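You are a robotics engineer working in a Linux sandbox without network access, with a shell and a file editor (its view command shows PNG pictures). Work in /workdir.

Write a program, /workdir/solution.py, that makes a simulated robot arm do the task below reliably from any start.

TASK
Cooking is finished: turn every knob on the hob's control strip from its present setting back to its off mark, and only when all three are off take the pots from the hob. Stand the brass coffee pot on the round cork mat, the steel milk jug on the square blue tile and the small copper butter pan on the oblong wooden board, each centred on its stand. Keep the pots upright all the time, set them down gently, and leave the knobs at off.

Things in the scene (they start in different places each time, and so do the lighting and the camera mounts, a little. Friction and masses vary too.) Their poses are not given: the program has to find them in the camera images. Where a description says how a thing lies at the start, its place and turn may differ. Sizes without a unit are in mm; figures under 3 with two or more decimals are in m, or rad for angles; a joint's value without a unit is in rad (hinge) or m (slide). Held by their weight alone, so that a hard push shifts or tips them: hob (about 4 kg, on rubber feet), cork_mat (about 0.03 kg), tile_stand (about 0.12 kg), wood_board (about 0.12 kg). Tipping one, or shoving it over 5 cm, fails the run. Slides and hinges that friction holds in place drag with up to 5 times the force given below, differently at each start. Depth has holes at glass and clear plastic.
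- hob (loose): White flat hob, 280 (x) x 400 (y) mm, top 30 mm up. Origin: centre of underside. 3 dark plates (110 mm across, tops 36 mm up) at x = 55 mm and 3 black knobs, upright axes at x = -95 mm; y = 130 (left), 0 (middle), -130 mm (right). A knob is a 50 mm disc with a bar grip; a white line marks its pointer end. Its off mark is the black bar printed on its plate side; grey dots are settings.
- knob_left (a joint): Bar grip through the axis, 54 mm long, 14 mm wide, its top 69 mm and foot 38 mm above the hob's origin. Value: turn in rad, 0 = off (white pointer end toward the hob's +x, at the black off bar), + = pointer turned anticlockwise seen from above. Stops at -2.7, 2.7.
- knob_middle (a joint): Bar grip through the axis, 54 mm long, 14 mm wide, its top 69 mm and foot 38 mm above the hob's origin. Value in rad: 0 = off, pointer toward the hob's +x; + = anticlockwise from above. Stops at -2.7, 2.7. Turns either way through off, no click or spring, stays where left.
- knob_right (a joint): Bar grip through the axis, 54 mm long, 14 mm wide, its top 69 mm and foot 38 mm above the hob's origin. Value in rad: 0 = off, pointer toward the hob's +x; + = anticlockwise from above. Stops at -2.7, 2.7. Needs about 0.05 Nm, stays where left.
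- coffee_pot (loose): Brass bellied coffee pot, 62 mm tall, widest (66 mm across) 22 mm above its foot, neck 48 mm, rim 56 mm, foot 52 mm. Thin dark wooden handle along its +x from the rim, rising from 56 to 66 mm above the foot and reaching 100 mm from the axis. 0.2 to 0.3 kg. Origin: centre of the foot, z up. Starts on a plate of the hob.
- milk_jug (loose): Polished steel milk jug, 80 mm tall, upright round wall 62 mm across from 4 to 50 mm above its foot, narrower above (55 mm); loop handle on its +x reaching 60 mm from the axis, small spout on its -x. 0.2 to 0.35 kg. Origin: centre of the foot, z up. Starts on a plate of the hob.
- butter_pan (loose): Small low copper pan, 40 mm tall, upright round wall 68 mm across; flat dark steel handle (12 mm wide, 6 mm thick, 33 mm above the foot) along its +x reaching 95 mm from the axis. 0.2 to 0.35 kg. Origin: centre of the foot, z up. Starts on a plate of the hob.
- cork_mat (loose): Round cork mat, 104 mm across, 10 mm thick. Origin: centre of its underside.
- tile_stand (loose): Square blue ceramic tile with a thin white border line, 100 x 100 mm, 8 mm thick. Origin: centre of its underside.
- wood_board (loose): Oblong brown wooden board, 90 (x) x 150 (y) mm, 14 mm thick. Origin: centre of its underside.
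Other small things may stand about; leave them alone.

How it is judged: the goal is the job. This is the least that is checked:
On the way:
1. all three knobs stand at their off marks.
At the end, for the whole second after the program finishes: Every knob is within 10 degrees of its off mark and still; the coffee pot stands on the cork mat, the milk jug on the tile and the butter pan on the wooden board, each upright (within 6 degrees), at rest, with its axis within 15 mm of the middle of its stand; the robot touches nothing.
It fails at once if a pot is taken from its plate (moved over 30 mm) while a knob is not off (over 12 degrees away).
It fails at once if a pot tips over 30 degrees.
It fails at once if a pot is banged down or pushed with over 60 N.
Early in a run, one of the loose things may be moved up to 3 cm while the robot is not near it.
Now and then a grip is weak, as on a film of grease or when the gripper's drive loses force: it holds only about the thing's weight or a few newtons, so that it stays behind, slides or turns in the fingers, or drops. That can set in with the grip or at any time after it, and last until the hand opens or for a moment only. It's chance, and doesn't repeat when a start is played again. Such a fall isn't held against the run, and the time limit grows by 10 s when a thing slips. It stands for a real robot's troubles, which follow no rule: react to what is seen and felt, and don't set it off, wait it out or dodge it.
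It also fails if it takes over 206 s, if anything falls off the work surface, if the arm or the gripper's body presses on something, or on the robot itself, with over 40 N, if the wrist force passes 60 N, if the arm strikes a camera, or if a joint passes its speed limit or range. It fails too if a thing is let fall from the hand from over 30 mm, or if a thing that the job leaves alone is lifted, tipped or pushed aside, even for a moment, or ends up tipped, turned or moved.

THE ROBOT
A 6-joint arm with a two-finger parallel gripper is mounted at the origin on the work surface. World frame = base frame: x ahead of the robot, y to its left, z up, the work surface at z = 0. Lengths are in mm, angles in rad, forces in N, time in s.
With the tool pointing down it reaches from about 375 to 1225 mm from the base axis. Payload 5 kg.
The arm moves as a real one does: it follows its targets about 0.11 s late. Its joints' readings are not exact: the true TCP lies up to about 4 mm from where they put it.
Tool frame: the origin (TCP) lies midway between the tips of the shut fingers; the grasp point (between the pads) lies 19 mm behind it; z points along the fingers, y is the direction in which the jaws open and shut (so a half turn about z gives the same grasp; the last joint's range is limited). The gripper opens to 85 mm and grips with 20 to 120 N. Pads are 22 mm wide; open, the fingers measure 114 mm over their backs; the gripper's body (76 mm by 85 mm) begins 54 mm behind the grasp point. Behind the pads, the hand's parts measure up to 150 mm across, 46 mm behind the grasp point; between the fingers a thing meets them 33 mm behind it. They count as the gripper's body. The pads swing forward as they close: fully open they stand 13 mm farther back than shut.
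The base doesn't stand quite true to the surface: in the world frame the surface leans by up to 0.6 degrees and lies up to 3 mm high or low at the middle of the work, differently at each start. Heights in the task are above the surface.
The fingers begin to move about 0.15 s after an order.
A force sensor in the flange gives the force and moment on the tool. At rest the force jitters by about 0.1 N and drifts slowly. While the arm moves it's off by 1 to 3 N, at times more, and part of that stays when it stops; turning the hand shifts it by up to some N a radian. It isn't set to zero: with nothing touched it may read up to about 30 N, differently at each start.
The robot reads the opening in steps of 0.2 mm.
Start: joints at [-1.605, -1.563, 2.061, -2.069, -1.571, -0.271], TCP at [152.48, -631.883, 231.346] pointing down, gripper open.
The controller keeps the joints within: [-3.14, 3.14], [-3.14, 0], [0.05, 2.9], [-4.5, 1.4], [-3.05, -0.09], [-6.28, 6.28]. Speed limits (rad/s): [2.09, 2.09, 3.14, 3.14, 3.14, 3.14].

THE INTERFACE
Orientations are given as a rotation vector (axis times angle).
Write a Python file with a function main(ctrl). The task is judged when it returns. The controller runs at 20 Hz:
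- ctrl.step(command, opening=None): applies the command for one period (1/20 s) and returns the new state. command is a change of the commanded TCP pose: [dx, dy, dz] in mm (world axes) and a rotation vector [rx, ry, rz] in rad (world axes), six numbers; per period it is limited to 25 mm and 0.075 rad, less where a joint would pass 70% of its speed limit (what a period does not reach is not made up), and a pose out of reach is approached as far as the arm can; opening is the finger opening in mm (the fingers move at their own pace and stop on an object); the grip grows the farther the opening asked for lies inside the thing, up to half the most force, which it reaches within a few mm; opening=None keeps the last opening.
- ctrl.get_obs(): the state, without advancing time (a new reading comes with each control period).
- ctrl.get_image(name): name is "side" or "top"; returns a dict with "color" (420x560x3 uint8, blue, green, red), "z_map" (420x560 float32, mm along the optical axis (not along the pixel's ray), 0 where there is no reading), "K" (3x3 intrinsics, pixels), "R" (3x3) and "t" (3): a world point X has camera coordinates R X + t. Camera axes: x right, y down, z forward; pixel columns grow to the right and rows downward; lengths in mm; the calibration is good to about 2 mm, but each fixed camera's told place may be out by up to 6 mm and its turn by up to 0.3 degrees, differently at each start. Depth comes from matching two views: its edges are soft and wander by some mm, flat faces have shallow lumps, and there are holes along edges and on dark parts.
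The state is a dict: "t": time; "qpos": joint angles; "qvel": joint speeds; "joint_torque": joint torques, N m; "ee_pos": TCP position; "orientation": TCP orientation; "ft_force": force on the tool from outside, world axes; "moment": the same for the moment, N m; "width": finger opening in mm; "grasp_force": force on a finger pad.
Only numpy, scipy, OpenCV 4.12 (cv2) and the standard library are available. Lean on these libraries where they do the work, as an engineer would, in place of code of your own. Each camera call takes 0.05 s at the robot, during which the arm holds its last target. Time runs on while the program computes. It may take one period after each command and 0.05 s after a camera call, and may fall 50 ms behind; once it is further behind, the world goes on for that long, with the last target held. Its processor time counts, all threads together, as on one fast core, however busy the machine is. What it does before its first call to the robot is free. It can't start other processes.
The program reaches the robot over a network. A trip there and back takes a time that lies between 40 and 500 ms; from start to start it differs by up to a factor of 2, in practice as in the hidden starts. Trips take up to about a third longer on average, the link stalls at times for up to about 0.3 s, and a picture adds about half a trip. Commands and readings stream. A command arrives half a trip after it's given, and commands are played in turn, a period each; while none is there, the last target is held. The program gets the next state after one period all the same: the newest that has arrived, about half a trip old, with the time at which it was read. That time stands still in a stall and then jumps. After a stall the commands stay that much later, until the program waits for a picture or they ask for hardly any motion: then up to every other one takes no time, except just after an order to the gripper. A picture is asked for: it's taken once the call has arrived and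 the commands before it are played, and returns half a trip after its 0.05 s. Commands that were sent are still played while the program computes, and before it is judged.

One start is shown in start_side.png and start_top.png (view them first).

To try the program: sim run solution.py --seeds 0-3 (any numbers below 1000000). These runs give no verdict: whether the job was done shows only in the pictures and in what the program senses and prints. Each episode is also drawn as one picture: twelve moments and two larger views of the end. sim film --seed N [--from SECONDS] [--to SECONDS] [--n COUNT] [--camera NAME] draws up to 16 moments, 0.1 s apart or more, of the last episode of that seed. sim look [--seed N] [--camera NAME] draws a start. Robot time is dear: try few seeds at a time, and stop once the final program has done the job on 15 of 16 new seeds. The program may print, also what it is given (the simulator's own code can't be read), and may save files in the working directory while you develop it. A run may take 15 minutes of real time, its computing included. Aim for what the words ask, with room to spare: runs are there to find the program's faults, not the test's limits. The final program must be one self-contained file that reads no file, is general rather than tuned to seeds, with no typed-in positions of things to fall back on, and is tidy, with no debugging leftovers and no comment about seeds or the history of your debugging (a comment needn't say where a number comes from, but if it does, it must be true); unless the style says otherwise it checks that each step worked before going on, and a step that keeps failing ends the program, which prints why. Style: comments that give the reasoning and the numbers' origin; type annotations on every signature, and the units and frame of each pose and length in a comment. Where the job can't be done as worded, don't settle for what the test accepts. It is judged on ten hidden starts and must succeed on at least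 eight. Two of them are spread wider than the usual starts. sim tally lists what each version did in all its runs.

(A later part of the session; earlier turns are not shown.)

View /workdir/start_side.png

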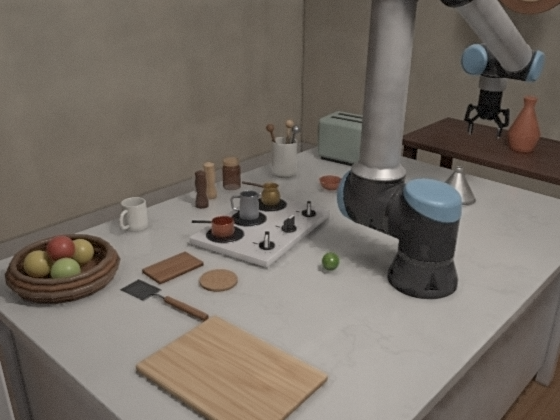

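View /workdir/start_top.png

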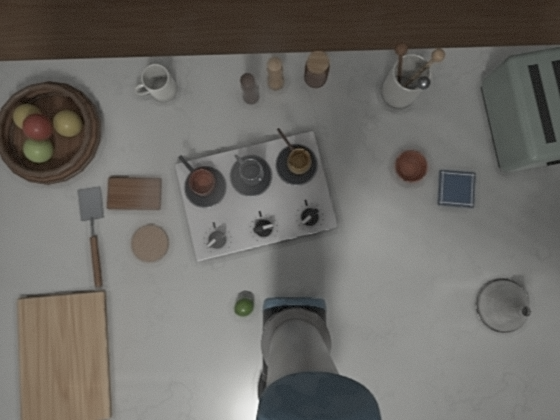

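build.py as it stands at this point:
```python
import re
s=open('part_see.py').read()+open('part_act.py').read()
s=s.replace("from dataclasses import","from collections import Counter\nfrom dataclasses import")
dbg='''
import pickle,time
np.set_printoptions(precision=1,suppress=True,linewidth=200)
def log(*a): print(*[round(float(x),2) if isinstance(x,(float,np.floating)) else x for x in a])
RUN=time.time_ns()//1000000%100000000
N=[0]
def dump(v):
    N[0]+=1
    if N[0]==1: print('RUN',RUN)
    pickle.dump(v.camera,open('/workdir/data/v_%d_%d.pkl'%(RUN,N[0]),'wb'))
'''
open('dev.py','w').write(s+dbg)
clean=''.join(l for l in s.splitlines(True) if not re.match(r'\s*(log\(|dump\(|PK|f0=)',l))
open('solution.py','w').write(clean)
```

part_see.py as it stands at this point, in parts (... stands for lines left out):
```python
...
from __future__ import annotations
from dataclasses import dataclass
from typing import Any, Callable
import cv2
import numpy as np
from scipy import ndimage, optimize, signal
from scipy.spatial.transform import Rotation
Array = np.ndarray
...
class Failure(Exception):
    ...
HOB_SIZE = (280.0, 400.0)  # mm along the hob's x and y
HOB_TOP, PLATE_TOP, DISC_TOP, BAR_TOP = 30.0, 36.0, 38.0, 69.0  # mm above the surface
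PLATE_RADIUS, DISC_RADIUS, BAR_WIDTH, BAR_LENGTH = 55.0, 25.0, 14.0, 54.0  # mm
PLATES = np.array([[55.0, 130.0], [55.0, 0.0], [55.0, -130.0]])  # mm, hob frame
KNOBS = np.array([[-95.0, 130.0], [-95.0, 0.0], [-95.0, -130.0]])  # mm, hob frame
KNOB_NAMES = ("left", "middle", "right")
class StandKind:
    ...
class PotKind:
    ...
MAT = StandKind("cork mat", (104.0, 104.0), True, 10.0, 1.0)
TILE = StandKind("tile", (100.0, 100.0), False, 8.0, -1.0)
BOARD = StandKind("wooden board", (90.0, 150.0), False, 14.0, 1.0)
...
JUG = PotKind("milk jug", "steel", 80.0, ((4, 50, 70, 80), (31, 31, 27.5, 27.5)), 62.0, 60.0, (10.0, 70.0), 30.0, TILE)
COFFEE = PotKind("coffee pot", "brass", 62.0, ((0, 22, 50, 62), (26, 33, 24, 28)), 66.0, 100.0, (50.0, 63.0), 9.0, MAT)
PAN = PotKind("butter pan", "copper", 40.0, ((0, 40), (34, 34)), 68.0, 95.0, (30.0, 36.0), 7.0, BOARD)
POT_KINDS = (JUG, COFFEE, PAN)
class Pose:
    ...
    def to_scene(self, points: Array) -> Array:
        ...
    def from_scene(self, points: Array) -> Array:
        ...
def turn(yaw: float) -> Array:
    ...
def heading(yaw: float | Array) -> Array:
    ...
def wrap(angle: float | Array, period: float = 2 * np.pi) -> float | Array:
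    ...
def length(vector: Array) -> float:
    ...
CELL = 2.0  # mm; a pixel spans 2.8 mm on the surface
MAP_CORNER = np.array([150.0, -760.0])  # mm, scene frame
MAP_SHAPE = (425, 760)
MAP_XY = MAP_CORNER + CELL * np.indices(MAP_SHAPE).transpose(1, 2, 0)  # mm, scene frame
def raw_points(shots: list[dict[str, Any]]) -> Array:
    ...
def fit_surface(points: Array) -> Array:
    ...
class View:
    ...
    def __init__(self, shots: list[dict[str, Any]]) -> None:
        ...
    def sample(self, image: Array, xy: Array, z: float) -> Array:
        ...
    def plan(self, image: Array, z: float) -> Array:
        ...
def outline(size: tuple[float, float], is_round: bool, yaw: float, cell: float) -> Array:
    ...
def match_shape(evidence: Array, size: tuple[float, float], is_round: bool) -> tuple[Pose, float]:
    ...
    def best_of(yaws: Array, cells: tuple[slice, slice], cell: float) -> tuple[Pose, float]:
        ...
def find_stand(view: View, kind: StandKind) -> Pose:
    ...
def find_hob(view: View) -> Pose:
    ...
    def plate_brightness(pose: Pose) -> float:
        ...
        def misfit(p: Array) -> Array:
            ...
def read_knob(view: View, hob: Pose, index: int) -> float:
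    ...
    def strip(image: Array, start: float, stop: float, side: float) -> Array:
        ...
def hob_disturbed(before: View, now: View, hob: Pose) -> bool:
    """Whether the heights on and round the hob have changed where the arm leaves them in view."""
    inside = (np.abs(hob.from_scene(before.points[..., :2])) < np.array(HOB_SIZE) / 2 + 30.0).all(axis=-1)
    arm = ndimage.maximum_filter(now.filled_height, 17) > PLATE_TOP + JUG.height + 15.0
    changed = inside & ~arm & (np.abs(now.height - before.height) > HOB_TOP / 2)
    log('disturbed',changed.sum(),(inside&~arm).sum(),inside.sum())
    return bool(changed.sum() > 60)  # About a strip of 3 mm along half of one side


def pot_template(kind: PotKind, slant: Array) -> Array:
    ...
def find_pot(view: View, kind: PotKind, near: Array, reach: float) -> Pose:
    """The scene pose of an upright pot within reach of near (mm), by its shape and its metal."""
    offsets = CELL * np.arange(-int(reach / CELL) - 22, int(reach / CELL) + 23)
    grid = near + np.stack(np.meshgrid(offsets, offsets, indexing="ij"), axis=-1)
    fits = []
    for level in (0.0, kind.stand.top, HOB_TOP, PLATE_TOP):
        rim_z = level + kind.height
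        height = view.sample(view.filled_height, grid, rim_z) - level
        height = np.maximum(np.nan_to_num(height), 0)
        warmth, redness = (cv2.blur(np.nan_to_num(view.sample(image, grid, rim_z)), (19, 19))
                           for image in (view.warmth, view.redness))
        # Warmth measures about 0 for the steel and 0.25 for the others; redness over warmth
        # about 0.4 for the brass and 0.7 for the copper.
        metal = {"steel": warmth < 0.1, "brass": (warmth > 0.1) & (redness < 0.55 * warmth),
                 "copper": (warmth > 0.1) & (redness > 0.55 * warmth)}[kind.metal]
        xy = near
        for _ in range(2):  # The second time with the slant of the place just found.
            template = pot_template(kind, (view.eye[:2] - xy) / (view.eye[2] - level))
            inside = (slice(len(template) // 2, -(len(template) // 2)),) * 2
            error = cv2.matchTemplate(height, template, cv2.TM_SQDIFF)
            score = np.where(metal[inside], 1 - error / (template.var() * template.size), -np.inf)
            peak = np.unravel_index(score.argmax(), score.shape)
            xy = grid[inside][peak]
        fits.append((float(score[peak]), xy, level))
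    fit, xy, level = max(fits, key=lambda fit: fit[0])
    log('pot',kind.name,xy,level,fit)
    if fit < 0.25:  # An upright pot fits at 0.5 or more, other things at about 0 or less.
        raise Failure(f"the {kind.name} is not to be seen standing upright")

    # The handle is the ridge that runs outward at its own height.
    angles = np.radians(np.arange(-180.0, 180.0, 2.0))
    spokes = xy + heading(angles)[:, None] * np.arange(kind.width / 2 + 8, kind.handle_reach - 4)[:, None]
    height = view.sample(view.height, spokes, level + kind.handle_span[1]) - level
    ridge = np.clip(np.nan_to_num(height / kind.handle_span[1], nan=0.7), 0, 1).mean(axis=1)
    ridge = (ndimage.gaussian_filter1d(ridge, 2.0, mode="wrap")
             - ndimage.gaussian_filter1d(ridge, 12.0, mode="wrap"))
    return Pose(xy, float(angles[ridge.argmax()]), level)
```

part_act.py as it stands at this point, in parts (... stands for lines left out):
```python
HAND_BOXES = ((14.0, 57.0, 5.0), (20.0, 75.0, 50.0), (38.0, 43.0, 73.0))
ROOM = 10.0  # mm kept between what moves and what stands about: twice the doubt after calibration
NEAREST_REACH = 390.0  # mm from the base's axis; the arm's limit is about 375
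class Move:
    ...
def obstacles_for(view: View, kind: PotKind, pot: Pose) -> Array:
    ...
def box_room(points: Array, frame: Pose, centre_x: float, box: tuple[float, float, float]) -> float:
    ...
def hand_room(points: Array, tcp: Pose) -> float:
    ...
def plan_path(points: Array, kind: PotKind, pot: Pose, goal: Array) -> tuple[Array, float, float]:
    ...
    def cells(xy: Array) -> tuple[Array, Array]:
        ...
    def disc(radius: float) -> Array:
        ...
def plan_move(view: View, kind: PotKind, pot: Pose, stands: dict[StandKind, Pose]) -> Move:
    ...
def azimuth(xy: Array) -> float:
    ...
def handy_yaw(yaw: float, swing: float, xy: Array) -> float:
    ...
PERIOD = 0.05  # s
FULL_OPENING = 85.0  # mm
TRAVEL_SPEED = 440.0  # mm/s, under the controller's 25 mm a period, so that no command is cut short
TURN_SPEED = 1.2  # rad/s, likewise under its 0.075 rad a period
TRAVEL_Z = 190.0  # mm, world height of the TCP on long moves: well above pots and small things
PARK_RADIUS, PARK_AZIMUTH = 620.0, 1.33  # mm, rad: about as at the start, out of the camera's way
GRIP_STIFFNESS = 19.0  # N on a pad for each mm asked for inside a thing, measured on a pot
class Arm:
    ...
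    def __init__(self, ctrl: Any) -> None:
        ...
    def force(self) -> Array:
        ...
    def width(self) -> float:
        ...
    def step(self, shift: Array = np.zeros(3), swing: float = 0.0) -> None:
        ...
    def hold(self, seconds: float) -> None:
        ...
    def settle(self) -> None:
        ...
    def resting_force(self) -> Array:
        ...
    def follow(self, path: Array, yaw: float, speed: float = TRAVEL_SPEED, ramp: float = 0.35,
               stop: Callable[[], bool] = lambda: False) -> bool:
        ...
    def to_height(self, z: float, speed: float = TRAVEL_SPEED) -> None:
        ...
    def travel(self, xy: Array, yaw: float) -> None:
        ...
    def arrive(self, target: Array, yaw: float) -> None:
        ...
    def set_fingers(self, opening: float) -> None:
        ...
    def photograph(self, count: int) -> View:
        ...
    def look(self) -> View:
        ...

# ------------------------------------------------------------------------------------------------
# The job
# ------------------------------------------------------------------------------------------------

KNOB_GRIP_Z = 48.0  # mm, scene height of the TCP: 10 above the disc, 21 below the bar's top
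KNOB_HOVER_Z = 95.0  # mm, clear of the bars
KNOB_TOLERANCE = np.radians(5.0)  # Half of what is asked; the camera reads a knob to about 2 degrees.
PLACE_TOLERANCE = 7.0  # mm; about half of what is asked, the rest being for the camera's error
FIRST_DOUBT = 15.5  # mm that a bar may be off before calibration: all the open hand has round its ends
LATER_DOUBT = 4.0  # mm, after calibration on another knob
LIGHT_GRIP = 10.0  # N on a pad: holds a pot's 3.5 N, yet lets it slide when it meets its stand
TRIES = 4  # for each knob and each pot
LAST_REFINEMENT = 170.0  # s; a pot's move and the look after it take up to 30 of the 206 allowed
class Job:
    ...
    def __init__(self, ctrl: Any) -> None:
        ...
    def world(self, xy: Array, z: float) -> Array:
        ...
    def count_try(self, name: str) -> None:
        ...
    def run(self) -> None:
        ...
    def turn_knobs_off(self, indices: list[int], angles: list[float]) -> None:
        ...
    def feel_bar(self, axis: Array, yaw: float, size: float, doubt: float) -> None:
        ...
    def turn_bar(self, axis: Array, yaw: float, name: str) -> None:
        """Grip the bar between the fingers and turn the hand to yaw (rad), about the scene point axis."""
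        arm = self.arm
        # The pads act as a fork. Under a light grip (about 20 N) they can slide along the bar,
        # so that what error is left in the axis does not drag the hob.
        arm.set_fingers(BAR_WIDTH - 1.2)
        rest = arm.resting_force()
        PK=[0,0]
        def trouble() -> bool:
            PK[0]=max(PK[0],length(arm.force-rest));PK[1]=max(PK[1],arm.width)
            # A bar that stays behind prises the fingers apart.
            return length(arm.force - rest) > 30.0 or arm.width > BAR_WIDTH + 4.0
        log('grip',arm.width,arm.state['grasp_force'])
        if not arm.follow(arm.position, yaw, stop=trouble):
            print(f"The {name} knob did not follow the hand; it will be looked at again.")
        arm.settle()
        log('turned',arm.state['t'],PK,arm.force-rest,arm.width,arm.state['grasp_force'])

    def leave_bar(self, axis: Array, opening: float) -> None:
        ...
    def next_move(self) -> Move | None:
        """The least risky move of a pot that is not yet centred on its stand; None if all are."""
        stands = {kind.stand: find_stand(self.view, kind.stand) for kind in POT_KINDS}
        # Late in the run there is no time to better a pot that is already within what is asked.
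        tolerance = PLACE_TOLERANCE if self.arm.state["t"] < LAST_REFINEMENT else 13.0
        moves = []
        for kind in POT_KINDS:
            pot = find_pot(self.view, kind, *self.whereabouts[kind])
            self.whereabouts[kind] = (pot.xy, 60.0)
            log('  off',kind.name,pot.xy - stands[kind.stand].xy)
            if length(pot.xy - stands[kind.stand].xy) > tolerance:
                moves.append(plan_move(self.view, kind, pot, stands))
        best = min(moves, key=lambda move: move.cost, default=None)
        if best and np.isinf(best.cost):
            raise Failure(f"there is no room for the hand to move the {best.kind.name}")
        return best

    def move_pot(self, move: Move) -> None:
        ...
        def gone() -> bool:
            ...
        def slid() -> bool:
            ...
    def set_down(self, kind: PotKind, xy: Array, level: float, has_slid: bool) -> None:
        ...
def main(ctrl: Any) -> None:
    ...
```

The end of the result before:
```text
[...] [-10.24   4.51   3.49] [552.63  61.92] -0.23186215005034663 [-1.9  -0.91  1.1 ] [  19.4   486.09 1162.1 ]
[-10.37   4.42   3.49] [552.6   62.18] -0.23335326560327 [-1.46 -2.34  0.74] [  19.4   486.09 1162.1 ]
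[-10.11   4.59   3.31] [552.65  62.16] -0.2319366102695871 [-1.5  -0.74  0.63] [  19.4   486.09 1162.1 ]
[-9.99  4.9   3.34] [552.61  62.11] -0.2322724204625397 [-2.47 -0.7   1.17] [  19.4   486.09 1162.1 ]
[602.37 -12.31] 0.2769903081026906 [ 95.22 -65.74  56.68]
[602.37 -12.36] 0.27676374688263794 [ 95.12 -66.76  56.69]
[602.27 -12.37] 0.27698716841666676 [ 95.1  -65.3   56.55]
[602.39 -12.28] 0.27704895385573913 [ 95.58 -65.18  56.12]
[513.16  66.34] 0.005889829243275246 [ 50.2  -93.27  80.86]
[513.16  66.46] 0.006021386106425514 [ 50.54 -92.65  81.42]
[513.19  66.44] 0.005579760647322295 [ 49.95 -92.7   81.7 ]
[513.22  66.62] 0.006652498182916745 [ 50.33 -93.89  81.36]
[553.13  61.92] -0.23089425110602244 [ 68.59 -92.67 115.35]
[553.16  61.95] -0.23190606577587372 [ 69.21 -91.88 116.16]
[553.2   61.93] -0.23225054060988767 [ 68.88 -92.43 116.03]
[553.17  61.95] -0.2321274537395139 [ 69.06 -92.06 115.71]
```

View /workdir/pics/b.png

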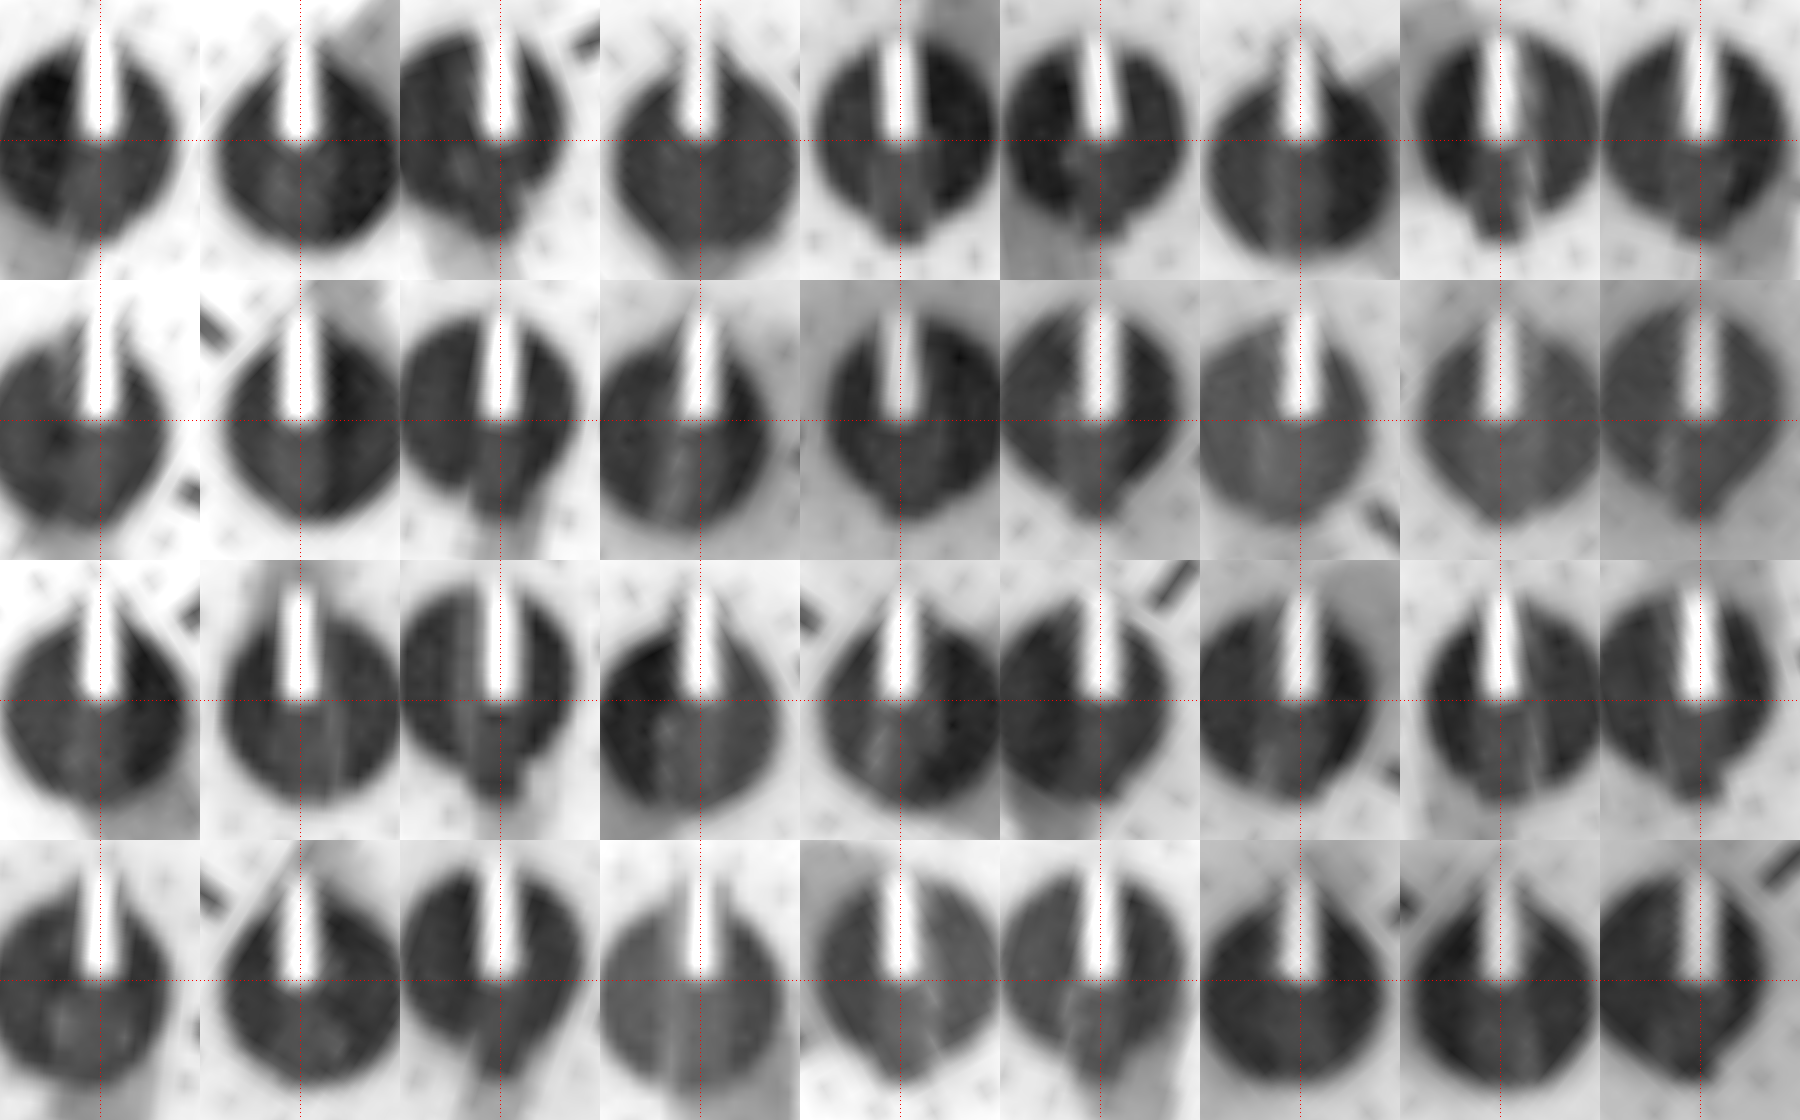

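```bash
cd /workdir; python3 - <<'E'
s=open('part_see.py').read()
s=s.replace('''    log('disturbed',changed.sum(),(inside&~arm).sum(),inside.sum())
    return bool(changed.sum() > 60)  # About a strip of 3 mm along half of one side
''','''    log('disturbed',changed.sum(),ndimage.binary_opening(changed, np.ones((2, 2))).sum(),(inside&~arm).sum(),inside.sum())
    # Single pixels flicker along edges; a shift of 6 mm changes a strip two pixels wide.
    return bool(ndimage.binary_opening(changed, np.ones((2, 2))).sum() > 40)
''')
s=s.replace('''    return Pose(xy, float(angles[ridge.argmax()]), level)
''','''    return Pose(xy, float(angles[ridge.argmax()]))


def support_level(xy: Array, hob: Pose, stands: dict[StandKind, Pose]) -> float:
    """The height (mm) of what a pot at the scene point xy stands on; surer than the depth of its rim."""
    on_hob = hob.from_scene(xy)
    if np.linalg.norm(PLATES - on_hob, axis=1).min() < PLATE_RADIUS:
        return PLATE_TOP
    if (np.abs(on_hob) < np.array(HOB_SIZE) / 2).all():
        return HOB_TOP
    for kind, stand in stands.items():
        scaled = 2 * stand.from_scene(xy) / kind.size
        if np.linalg.norm(scaled, 2 if kind.is_round else np.inf) < 1:
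            return kind.top
    return 0.0
''').replace('"""The scene pose of an upright pot within reach of near (mm), by its shape and its metal."""','"""The scene place and yaw of an upright pot within reach of near (mm), by its shape and metal."""')
open('part_see.py','w').write(s)
s=open('part_act.py').read()
s=s.replace('''            self.whereabouts[kind] = (pot.xy, 60.0)
''','''            pot.z = support_level(pot.xy, self.hob, stands)
            self.whereabouts[kind] = (pot.xy, 60.0)
''').replace("BAR_WIDTH - 1.2","BAR_WIDTH - 0.7").replace("np.radians(5.0)  # Half of what is asked; the camera reads a knob to about 2 degrees.","np.radians(6.0)  # 10 degrees are allowed, and the camera reads a knob to about 3.")
open('part_act.py','w').write(s)
E
python3 build.py; time sim run dev.py --seeds 0,2,3,5
```

```text
seed 0: ran (105.77 s, 1.38 s of it while the program computed)
  peaks (forces smoothed over 0.04 s; joint_speed as a share of its limit): {'wrist_N': 22.34, 'joint_speed': 0.47}
  printed:
    LOOK 0.78 hob [597.1  57.9] 0.05 knobs [116.  -48.7  96.7] delay 0.26
    disturbed 23 0 13676 19922
    feel 10.76 14.0 21.31 [-3.2 -0.9  2.7] [-3.6 -0.6]
    feel 19.54 54.0 60.38 [-0.4 -1.7  1.1] [-3.1 -3.8]
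    feel 26.05 14.0 14.43 [-0.   0.2  0.2] [-3.1 -3.8]
    grip 13.76 17.31
    turned 29.17 [6.462179200099441, 13.764] [-2.8  6.8 -0.7] 13.76 17.09
    feel 35.23 14.0 14.43 [ 1.   1.1 -0.6] [-2.9 -3.6]
    grip 13.32 29.34
    turned 37.48 [2.261236497738194, 13.32] [-0.5 -1.4 -2.1] 13.32 29.08
    feel 44.16 14.0 14.43 [ 1.2  0.9 -1.3] [-2.7 -3.5]
    grip 13.32 30.19
    turned 47.41 [25.07407501112262, 13.32] [-17.6  13.7  13. ] 13.32 30.76
    RUN 21168832
    LOOK 51.24 hob [597.1  58. ] 0.05 knobs [-2.3 -0.8 -0.5] delay 0.3
    stand tile [314. 300.] 0.64
    stand cork mat [564. 350.] 0.66
    stand wooden board [ 426. -276.] 0.78
    pot milk jug [654.  -65.2] 30.0 0.71
      off milk jug [ 340.  -365.2]
    plan milk jug room 30.0 30.0 skew 0.0 swing 0.0 z 93.47 cost 997.67
    pot coffee pot [648.  190.8] 30.0 0.74
      off coffee pot [  84.  -159.2]
    plan coffee pot room 30.0 30.0 skew 0.0 swing 0.0 z 93.0 cost 405.34
    pot butter pan [644.   64.8] 30.0 0.57
      off butter pan [218.  340.8]
    plan butter pan room 25.06 30.0 skew 0.0 swing 0.0 z 88.33 cost 1058.39
    pick coffee pot 56.3 65.05 11.19 [-3.6 -0.4  5.5]
    lifted 57.7 62.83 65.85 [-0.6  0.  -2.8]
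    carried 59.5 62.83 65.85 [ 0.4  0.  -2.5]
      light 64.16 28.82
    light 61.45 65.05 10.19
      touch -0.38 [-1.8 -0.2  5.4]
    down 65.45 -1.0 [-4.  -0.8 14. ] 65.05 10.69
    LOOK 69.23 hob [597.1  58. ] 0.05 knobs [-2.1 -0.5 -0.2] delay 0.29
    stand tile [316. 300.] 0.64
    stand cork mat [ 566. -382.] 0.58
    stand wooden board [ 426. -276.] 0.78
    pot milk jug [654.  -65.2] 30.0 0.73
      off milk jug [ 338.  -365.2]
    plan milk jug room 30.0 30.0 skew 0.0 swing 0.0 z 90.0 cost 994.22
    pot coffee pot [566. 348.] 10.0 0.78
      off coffee pot [  0. 730.]
    plan coffee pot room 0.0 0.0 skew 0.0 swing 0.0 z 60.6 cost 1176.29
    pot butter pan [644.   64.8] 30.0 0.58
      off butter pan [218.  340.8]
    plan butter pan room 25.03 30.0 skew 0.0 swing 0.0 z 88.49 cost 1043.19
    pick milk jug 74.9 61.27 23.05 [-3.3  2.   6. ]
    lifted 76.2 60.16 65.08 [ 0.2  0.3 -3.4]
    carried 79.23 59.72 69.47 [ 0.1  0.  -3. ]
      light 61.05 25.83
    light 81.19 61.72 4.2
      touch 2.17 [-1.5 -0.2  4.9]
    down 84.25 1.38 [-2.2 -0.4 11.7] 61.72 4.86
    LOOK 87.87 hob [597.1  58. ] 0.05 knobs [-2.2 -0.4 -0.4] delay 0.34
    stand tile [314. 300.] 0.45
    stand cork mat [ 566. -382.] 0.58
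    stand wooden board [ 426. -274.] 0.79
    pot milk jug [316. 300.] 0.0 0.72
      off milk jug [ 2. -0.]
    pot coffee pot [566. 348.] 10.0 0.78
      off coffee pot [  0. 730.]
    plan coffee pot room 0.0 0.0 skew 0.0 swing 0.0 z 73.02 cost 1288.53
    pot butter pan [644.   64.8] 30.0 0.6
      off butter pan [218.  338.8]
    plan butter pan room 30.0 30.0 skew 0.0 swing 0.0 z 73.0 cost 791.06
    pick butter pan 93.33 67.27 28.97 [-3.   1.7  7.5]
    lifted 94.55 65.71 72.14 [-0.4  0.4 -4.1]
    carried 97.2 65.71 72.16 [ 0.7 -0.2 -3.5]
      light 67.04 26.16
    light 99.08 67.71 3.97
      touch 12.8 [-1.7  2.2 11.1]
    down 100.53 9.25 [-0.1  3.2 13.8] 67.71 5.48
    LOOK 104.21 hob [597.1  58. ] 0.05 knobs [-2.1 -0.6 -0.7] delay 0.29
    stand tile [316. 300.] 0.45
    stand cork mat [ 566. -382.] 0.59
    stand wooden board [ 426. -276.] 0.71
    pot milk jug [316. 298.] 0.0 0.75
      off milk jug [ 0. -2.]
    pot coffee pot [566. 348.] 10.0 0.79
      off coffee pot [  0. 730.]
    plan coffee pot room 0.0 0.0 skew 0.0 swing 0.0 z 57.0 cost 1177.4
    pot butter pan [ 426. -274.] 14.0 0.62
      off butter pan [0. 2.]
    Stopped: there is no room for the hand to move the coffee pot.
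seed 2: ran (111.43 s, 1.29 s of it while the program computed)
  peaks (forces smoothed over 0.04 s; joint_speed as a share of its limit): {'wrist_N': 23.49, 'joint_speed': 0.43}
  printed:
    LOOK 0.9 hob [602.3 -12.3] 0.28 knobs [ 95.3 -66.   56.5] delay 0.3
    disturbed 58 11 14110 19073
    feel 10.76 14.0 22.42 [-1.3  0.5  0.6] [-4.   1.3]
    feel 19.88 54.0 63.71 [-2.  -1.9  1.9] [-5.5 -3.3]
    feel 27.03 14.0 14.21 [ 1.5 -0.6 -0.6] [-5.4 -3.4]
    grip 13.32 27.19
    turned 29.51 [4.454494086004779, 13.32] [ 2.8 -0.7 -2.8] 13.32 26.9
    feel 35.79 14.0 14.87 [1.5 1.4 0.1] [-5.1 -3.1]
    grip 13.32 27.5
    turned 38.53 [1.6106883442507562, 13.32] [-0.5 -1.5 -1.8] 13.32 27.18
    feel 45.33 14.0 14.87 [ 2.   1.3 -0.9] [-4.6 -2.9]
    grip 13.32 27.29
    turned 48.39 [3.9484319270830652, 13.32] [1.3 3.  0.8] 13.32 27.38
    RUN 21168778
    LOOK 52.56 hob [602.2 -12.2] 0.28 knobs [1.6 2.8 2.8] delay 0.35
    stand tile [536. 290.] 0.64
    stand cork mat [ 494. -398.] 0.71
    stand wooden board [400. 356.] 0.78
    pot milk jug [655.2   0.8] 30.0 0.78
      off milk jug [ 119.2 -289.2]
    plan milk jug room 30.0 30.0 skew 0.0 swing 0.0 z 90.0 cost 655.4
    pot coffee pot [ 691.2 -115.2] 30.0 0.75
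      off coffee pot [197.2 282.8]
    plan coffee pot room 16.24 30.0 skew 0.44 swing 0.0 z 93.0 cost 670.06
    pot butter pan [615.2 122.8] 30.0 0.57
      off butter pan [ 215.2 -233.2]
    plan butter pan room 18.47 30.0 skew -0.26 swing 0.0 z 89.78 cost 778.31
    pick milk jug 58.12 61.27 21.21 [-2.2  0.7  5.3]
    lifted 59.48 59.94 65.1 [ 0.1 -0.4 -3.7]
    carried 61.88 59.94 65.1 [-0.3  0.1 -3.1]
      light 61.27 19.82
    light 63.91 61.72 6.38
      touch -0.05 [-1.7 -0.5  4.9]
    down 67.83 -0.75 [-3.3 -0.9 14.8] 61.72 7.28
    LOOK 71.77 hob [602.2 -12.1] 0.28 knobs [1.4 2.3 3.2] delay 0.32
    stand tile [536. 290.] 0.46
    stand cork mat [ 494. -398.] 0.71
    stand wooden board [400. 356.] 0.79
    pot milk jug [536. 290.] 0.0 0.75
      off milk jug [0. 0.]
    pot coffee pot [ 691.2 -115.2] 30.0 0.77
      off coffee pot [197.2 282.8]
    plan coffee pot room 30.0 30.0 skew 0.0 swing 0.0 z 93.0 cost 658.96
    pot butter pan [615.2 122.8] 30.0 0.55
      off butter pan [ 215.2 -233.2]
    plan butter pan room 30.0 30.0 skew 0.0 swing 0.0 z 75.06 cost 710.5
    pick coffee pot 77.54 65.05 11.09 [-3.9  2.8  8.2]
    lifted 78.99 62.6 65.84 [ 0.7 -0.5 -2.4]
    carried 81.39 62.6 65.84 [ 0.2 -0.3 -2.6]
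      light 63.94 32.4
    light 83.42 65.05 10.5
      touch 0.5 [-0.9  1.5  4.4]
    down 87.07 0.0 [-2.5  4.2 14.5] 65.05 11.13
    LOOK 90.88 hob [602.3 -12.1] 0.28 knobs [1.2 2.  3. ] delay 0.37
    stand tile [536. 290.] 0.47
    stand cork mat [ 436. -270.] 0.59
    stand wooden board [400. 356.] 0.79
    pot milk jug [536. 290.] 0.0 0.75
      off milk jug [0. 0.]
    pot coffee pot [ 494. -398.] 10.0 0.76
      off coffee pot [  58. -128.]
    plan coffee pot room 0.0 0.0 skew 0.0 swing 0.0 z 57.0 cost 284.02
    pot butter pan [615.2 122.8] 30.0 0.56
      off butter pan [ 215.2 -233.2]
    plan butter pan room 30.0 30.0 skew 0.0 swing 0.0 z 74.63 cost 717.26
    pick butter pan 96.88 67.27 27.46 [-4.5 -1.4  7.6]
    lifted 98.14 66.38 67.2 [-0.7 -0.  -2.8]
    carried 100.34 66.38 67.2 [-0.3  0.  -2.7]
      light 67.71 12.04
    light 102.25 67.71 8.43
      touch 0.24 [-0.5 -0.7  4.8]
    down 106.22 -0.62 [-4.4 -1.7 21.4] 67.71 9.85
    LOOK 109.89 hob [602.1 -12.1] 0.28 knobs [1.3 2.  2.9] delay 0.34
    stand tile [536. 290.] 0.47
    stand cork mat [ 436. -270.] 0.59
    stand wooden board [400. 356.] 0.71
    pot milk jug [536. 290.] 0.0 0.75
      off milk jug [0. 0.]
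    pot coffee pot [ 494. -396.] 10.0 0.76
      off coffee pot [  58. -126.]
    plan coffee pot room 12.98 0.0 skew -0.61 swing 0.0 z 57.0 cost 273.49
    pot butter pan [398. 354.] 14.0 0.56
      off butter pan [-2. -2.]
    Stopped: there is no room for the hand to move the coffee pot.
seed 3: ran (103.98 s, 1.38 s of it while the program computed)
  peaks (forces smoothed over 0.04 s; joint_speed as a share of its limit): {'wrist_N': 27.14, 'joint_speed': 0.44}
  printed:
    LOOK 0.63 hob [513.2  66.4] 0.01 knobs [ 50.5 -93.4  81.3] delay 0.21
    disturbed 42 6 14779 19421
    feel 10.94 14.0 15.32 [ 1.8 -0.  -0.3] [ 0.7 -0.1]
    feel 19.84 54.0 56.61 [0.5 1.9 2.2] [0.8 1.2]
    feel 26.03 14.0 14.87 [-1.6  0.1  1. ] [0.4 1.3]
    grip 13.32 28.05
    turned 28.64 [2.9802561483446413, 13.32] [ 1.8  2.8 -0.1] 13.32 27.93
    feel 34.67 14.0 14.65 [ 2.4 -0.  -1.2] [0.7 1.2]
    grip 13.32 29.14
    turned 37.63 [14.667497181586707, 13.32] [  8.8   5.7 -10.7] 13.32 27.22
    feel 42.88 14.0 15.54 [-0.9  0.8  0.5] [0.1 1.7]
    grip 13.76 19.34
    turned 45.09 [9.817595932135411, 13.764] [-3.7 10.3  3.7] 13.76 17.16
    RUN 21168582
    LOOK 48.66 hob [513.   66.6] 0.0 knobs [0.8 1.8 1.8] delay 0.26
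    stand tile [ 352. -420.] 0.62
    stand cork mat [456. 380.] 0.76
    stand wooden board [ 596. -378.] 0.78
    pot milk jug [576.2 -67.2] 30.0 0.73
      off milk jug [224.2 352.8]
    plan milk jug room 30.0 23.14 skew 0.0 swing 0.0 z 90.0 cost 661.89
    pot coffee pot [562.2 200.8] 30.0 0.79
      off coffee pot [ 106.2 -179.2]
    plan coffee pot room 30.0 30.0 skew 0.0 swing 0.0 z 93.0 cost 424.73
    pot butter pan [570.2  66.8] 36.0 0.54
      off butter pan [-25.8 444.8]
    plan butter pan room 29.25 30.0 skew 0.0 swing 0.0 z 113.22 cost 1270.72
    pick coffee pot 53.67 65.05 11.15 [-3.7  3.3  7.8]
    lifted 55.02 62.83 65.98 [ 0.  -0.  -3.5]
    carried 56.8 62.83 65.97 [ 0.4 -0.  -2.9]
      light 64.16 28.53
    light 58.72 65.05 10.35
      touch 0.59 [-1.8 -0.5  5.7]
    down 62.27 0.13 [-4.6 -2.6 14.6] 65.05 10.93
    LOOK 65.7 hob [512.8  66.5] 0.01 knobs [1.3 2.1 1.8] delay 0.26
    stand tile [ 352. -420.] 0.62
    stand cork mat [640. 366.] 0.57
    stand wooden board [ 596. -378.] 0.78
    pot milk jug [576.2 -67.2] 30.0 0.73
      off milk jug [224.2 352.8]
    plan milk jug room 30.0 30.0 skew 0.0 swing 0.0 z 90.0 cost 651.16
    pot coffee pot [454. 378.] 10.0 0.79
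      off coffee pot [-186.   12.]
    plan coffee pot room 17.06 0.0 skew -0.26 swing 0.0 z 57.0 cost 314.95
    pot butter pan [570.2  66.8] 30.0 0.53
      off butter pan [-25.8 444.8]
    plan butter pan room 27.42 30.0 skew 0.0 swing 0.0 z 115.46 cost 1275.81
    pick milk jug 71.08 61.27 22.0 [-4.7  3.2 10. ]
    lifted 72.59 59.94 65.09 [-0.2  0.2 -3. ]
    carried 75.34 59.72 69.31 [ 0.6  0.1 -2.9]
      light 61.05 24.99
    light 77.24 61.72 4.96
      touch 0.99 [-1.3  1.5  6.9]
    down 80.67 0.38 [-2.1  3.  15.6] 61.72 5.87
    LOOK 83.83 hob [512.8  66.5] 0.01 knobs [1.  1.9 2.2] delay 0.27
    stand tile [ 352. -422.] 0.4
    stand cork mat [456. 382.] 0.56
    stand wooden board [ 596. -378.] 0.79
    pot milk jug [ 354. -424.] 0.0 0.72
      off milk jug [ 2. -2.]
    pot coffee pot [454. 378.] 10.0 0.77
      off coffee pot [-2. -4.]
    pot butter pan [570.2  66.8] 30.0 0.53
      off butter pan [-25.8 444.8]
    plan butter pan room 30.0 30.0 skew 0.0 swing 0.0 z 73.0 cost 801.51
    pick butter pan 89.42 67.27 28.16 [-5.5 -3.5 10.2]
    lifted 90.62 66.6 67.37 [ 0.8  0.2 -3.2]
    carried 93.32 66.6 67.42 [ 0.3  0.6 -3.7]
    light 94.5 67.71 5.03
      touch -1.15 [-0.3  1.1  4.6]
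    down 98.75 -1.62 [-1.6  1.9 11. ] 67.93 5.78
    LOOK 102.41 hob [512.8  66.5] 0.01 knobs [1.3 2.3 1.8] delay 0.25
    stand tile [ 352. -422.] 0.41
    stand cork mat [456. 382.] 0.56
    stand wooden board [ 596. -378.] 0.68
    pot milk jug [ 354. -424.] 0.0 0.71
      off milk jug [ 2. -2.]
    pot coffee pot [454. 378.] 10.0 0.77
      off coffee pot [-2. -4.]
    pot butter pan [ 596. -380.] 14.0 0.63
      off butter pan [ 0. -2.]
    Done: the knobs are off and every pot stands on its stand.
seed 5: ran (113.58 s, 1.4 s of it while the program computed)
  peaks (forces smoothed over 0.04 s; joint_speed as a share of its limit): {'wrist_N': 23.14, 'joint_speed': 0.45}
  printed:
    LOOK 1.12 hob [562.7 -28. ] 0.21 knobs [ 45.5 -98.   78.2] delay 0.37
    disturbed 51 0 14808 19427
    feel 13.22 14.0 17.32 [ 1.4  0.1 -0.4] [1.7 0. ]
    feel 22.33 54.0 60.61 [-0.4 -1.5  1.8] [ 1.7 -3.3]
    feel 29.42 14.0 14.43 [ 0.1 -0.1 -0.1] [ 1.7 -3.3]
    grip 13.32 30.57
    turned 32.25 [2.2895017860811757, 13.32] [-1.6  1.3  0.4] 13.32 30.65
    feel 39.29 14.0 14.43 [ 1.6  0.3 -1. ] [ 1.9 -3.3]
    grip 13.32 30.98
    turned 42.41 [4.536878155411579, 13.32] [ 2.1 -0.1 -3.1] 13.32 30.48
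    feel 48.42 14.0 14.43 [-2.7  1.3  2.3] [ 1.7 -3.2]
    grip 13.32 30.52
    turned 50.77 [7.726631531742357, 13.32] [-4.7  5.9  5.4] 13.32 31.3
    RUN 21169372
    LOOK 55.44 hob [562.6 -28. ] 0.21 knobs [0.6 0.9 1.4] delay 0.48
    stand tile [ 380. -214.] 0.67
    stand cork mat [ 636. -314.] 0.72
    stand wooden board [590. 298.] 0.76
    pot milk jug [612.5 -20.7] 30.0 0.73
      off milk jug [232.5 193.3]
    plan milk jug room 30.0 20.25 skew 0.0 swing 0.0 z 90.0 cost 627.92
    pot coffee pot [ 648.5 -146.7] 30.0 0.75
      off coffee pot [ 12.5 167.3]
    plan coffee pot room 25.57 30.0 skew 0.0 swing 0.0 z 93.0 cost 363.55
    pot butter pan [586.5 101.3] 30.0 0.53
      off butter pan [  -3.5 -196.7]
    plan butter pan room 17.9 30.0 skew 0.0 swing 0.0 z 84.12 cost 546.02
    pick coffee pot 61.53 65.05 11.5 [-3.5  2.3  7.5]
    lifted 63.0 63.27 55.45 [-0.3 -0.2 -2.3]
    carried 64.73 62.6 67.66 [-0.3  0.3 -1.5]
      light 63.94 32.39
    light 66.97 65.05 9.84
      touch 4.57 [-2.1  0.2  5.3]
    down 69.32 3.88 [-3.8  2.5 12.3] 65.05 10.48
    LOOK 73.69 hob [562.7 -28. ] 0.21 knobs [-0.   0.4  0.8] delay 0.35
    stand tile [ 380. -216.] 0.66
    stand cork mat [428. 340.] 0.61
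    stand wooden board [590. 298.] 0.76
    pot milk jug [612.5 -20.7] 30.0 0.71
      off milk jug [232.5 195.3]
    plan milk jug room 30.0 21.36 skew 0.0 swing 0.0 z 90.0 cost 630.04
    pot coffee pot [ 636. -314.] 10.0 0.73
      off coffee pot [ 208. -654.]
    plan coffee pot room 0.0 0.0 skew 0.0 swing 0.0 z 119.23 cost 1761.21
    pot butter pan [584.5 101.3] 30.0 0.53
      off butter pan [  -5.5 -196.7]
    plan butter pan room 18.2 30.0 skew 0.0 swing 0.0 z 85.28 cost 572.99
    pick butter pan 79.48 67.27 29.59 [-4.9  1.   9.8]
    lifted 80.83 66.6 67.32 [-0.   0.4 -2.7]
    carried 82.58 66.6 67.32 [-0.5  0.2 -2.4]
    light 83.94 67.71 5.77
      touch -0.18 [-1.2 -1.3  6.1]
    down 88.02 -0.88 [-3.7 -1.3 15.3] 67.93 6.82
    LOOK 92.26 hob [562.7 -28.1] 0.21 knobs [0.4 1.1 1.2] delay 0.39
    stand tile [ 380. -216.] 0.67
    stand cork mat [428. 340.] 0.61
    stand wooden board [590. 298.] 0.69
    pot milk jug [612.5 -20.7] 30.0 0.72
      off milk jug [232.5 195.3]
    plan milk jug room 30.0 20.79 skew 0.0 swing 0.0 z 90.0 cost 627.68
    pot coffee pot [ 636. -314.] 10.0 0.74
      off coffee pot [ 208. -654.]
    plan coffee pot room 0.0 0.0 skew 0.0 swing 0.0 z 118.7 cost 1788.24
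    pot butter pan [590. 296.] 14.0 0.56
      off butter pan [ 0. -2.]
    pick milk jug 97.72 61.27 23.64 [-4.3  2.3  7.8]
    lifted 99.23 60.16 65.22 [-0.2  0.2 -3.4]
    carried 101.47 60.16 65.22 [-0.3  0.  -3.2]
      light 61.49 16.22
    light 103.52 61.72 6.73
      touch -0.67 [-0.6  0.6  6. ]
    down 107.78 -1.37 [-2.2  2.5 19.6] 61.72 8.02
    LOOK 111.92 hob [562.7 -28.1] 0.21 knobs [0.4 0.9 0.8] delay 0.38
    stand tile [ 380. -216.] 0.48
    stand cork mat [428. 340.] 0.6
    stand wooden board [590. 298.] 0.69
    pot milk jug [ 382. -216.] 8.0 0.61
      off milk jug [2. 0.]
    pot coffee pot [ 640. -316.] 0.0 0.73
      off coffee pot [ 212. -656.]
    plan coffee pot room 0.0 0.0 skew 0.0 swing 0.0 z 57.14 cost 1139.41
    pot butter pan [590. 296.] 14.0 0.55
      off butter pan [ 0. -2.]
    Stopped: there is no room for the hand to move the coffee pot.
seed 0 drawn, picture: /workdir/pics/film_19_0.png
seed 2 drawn, picture: /workdir/pics/film_19_2.png
seed 3 drawn, picture: /workdir/pics/film_19_3.png
seed 5 drawn, picture: /workdir/pics/film_19_5.png
4 run

real	4m14.870s
user	0m0.062s
sys	0m0.009s
```

View /workdir/pics/film_19_0.png

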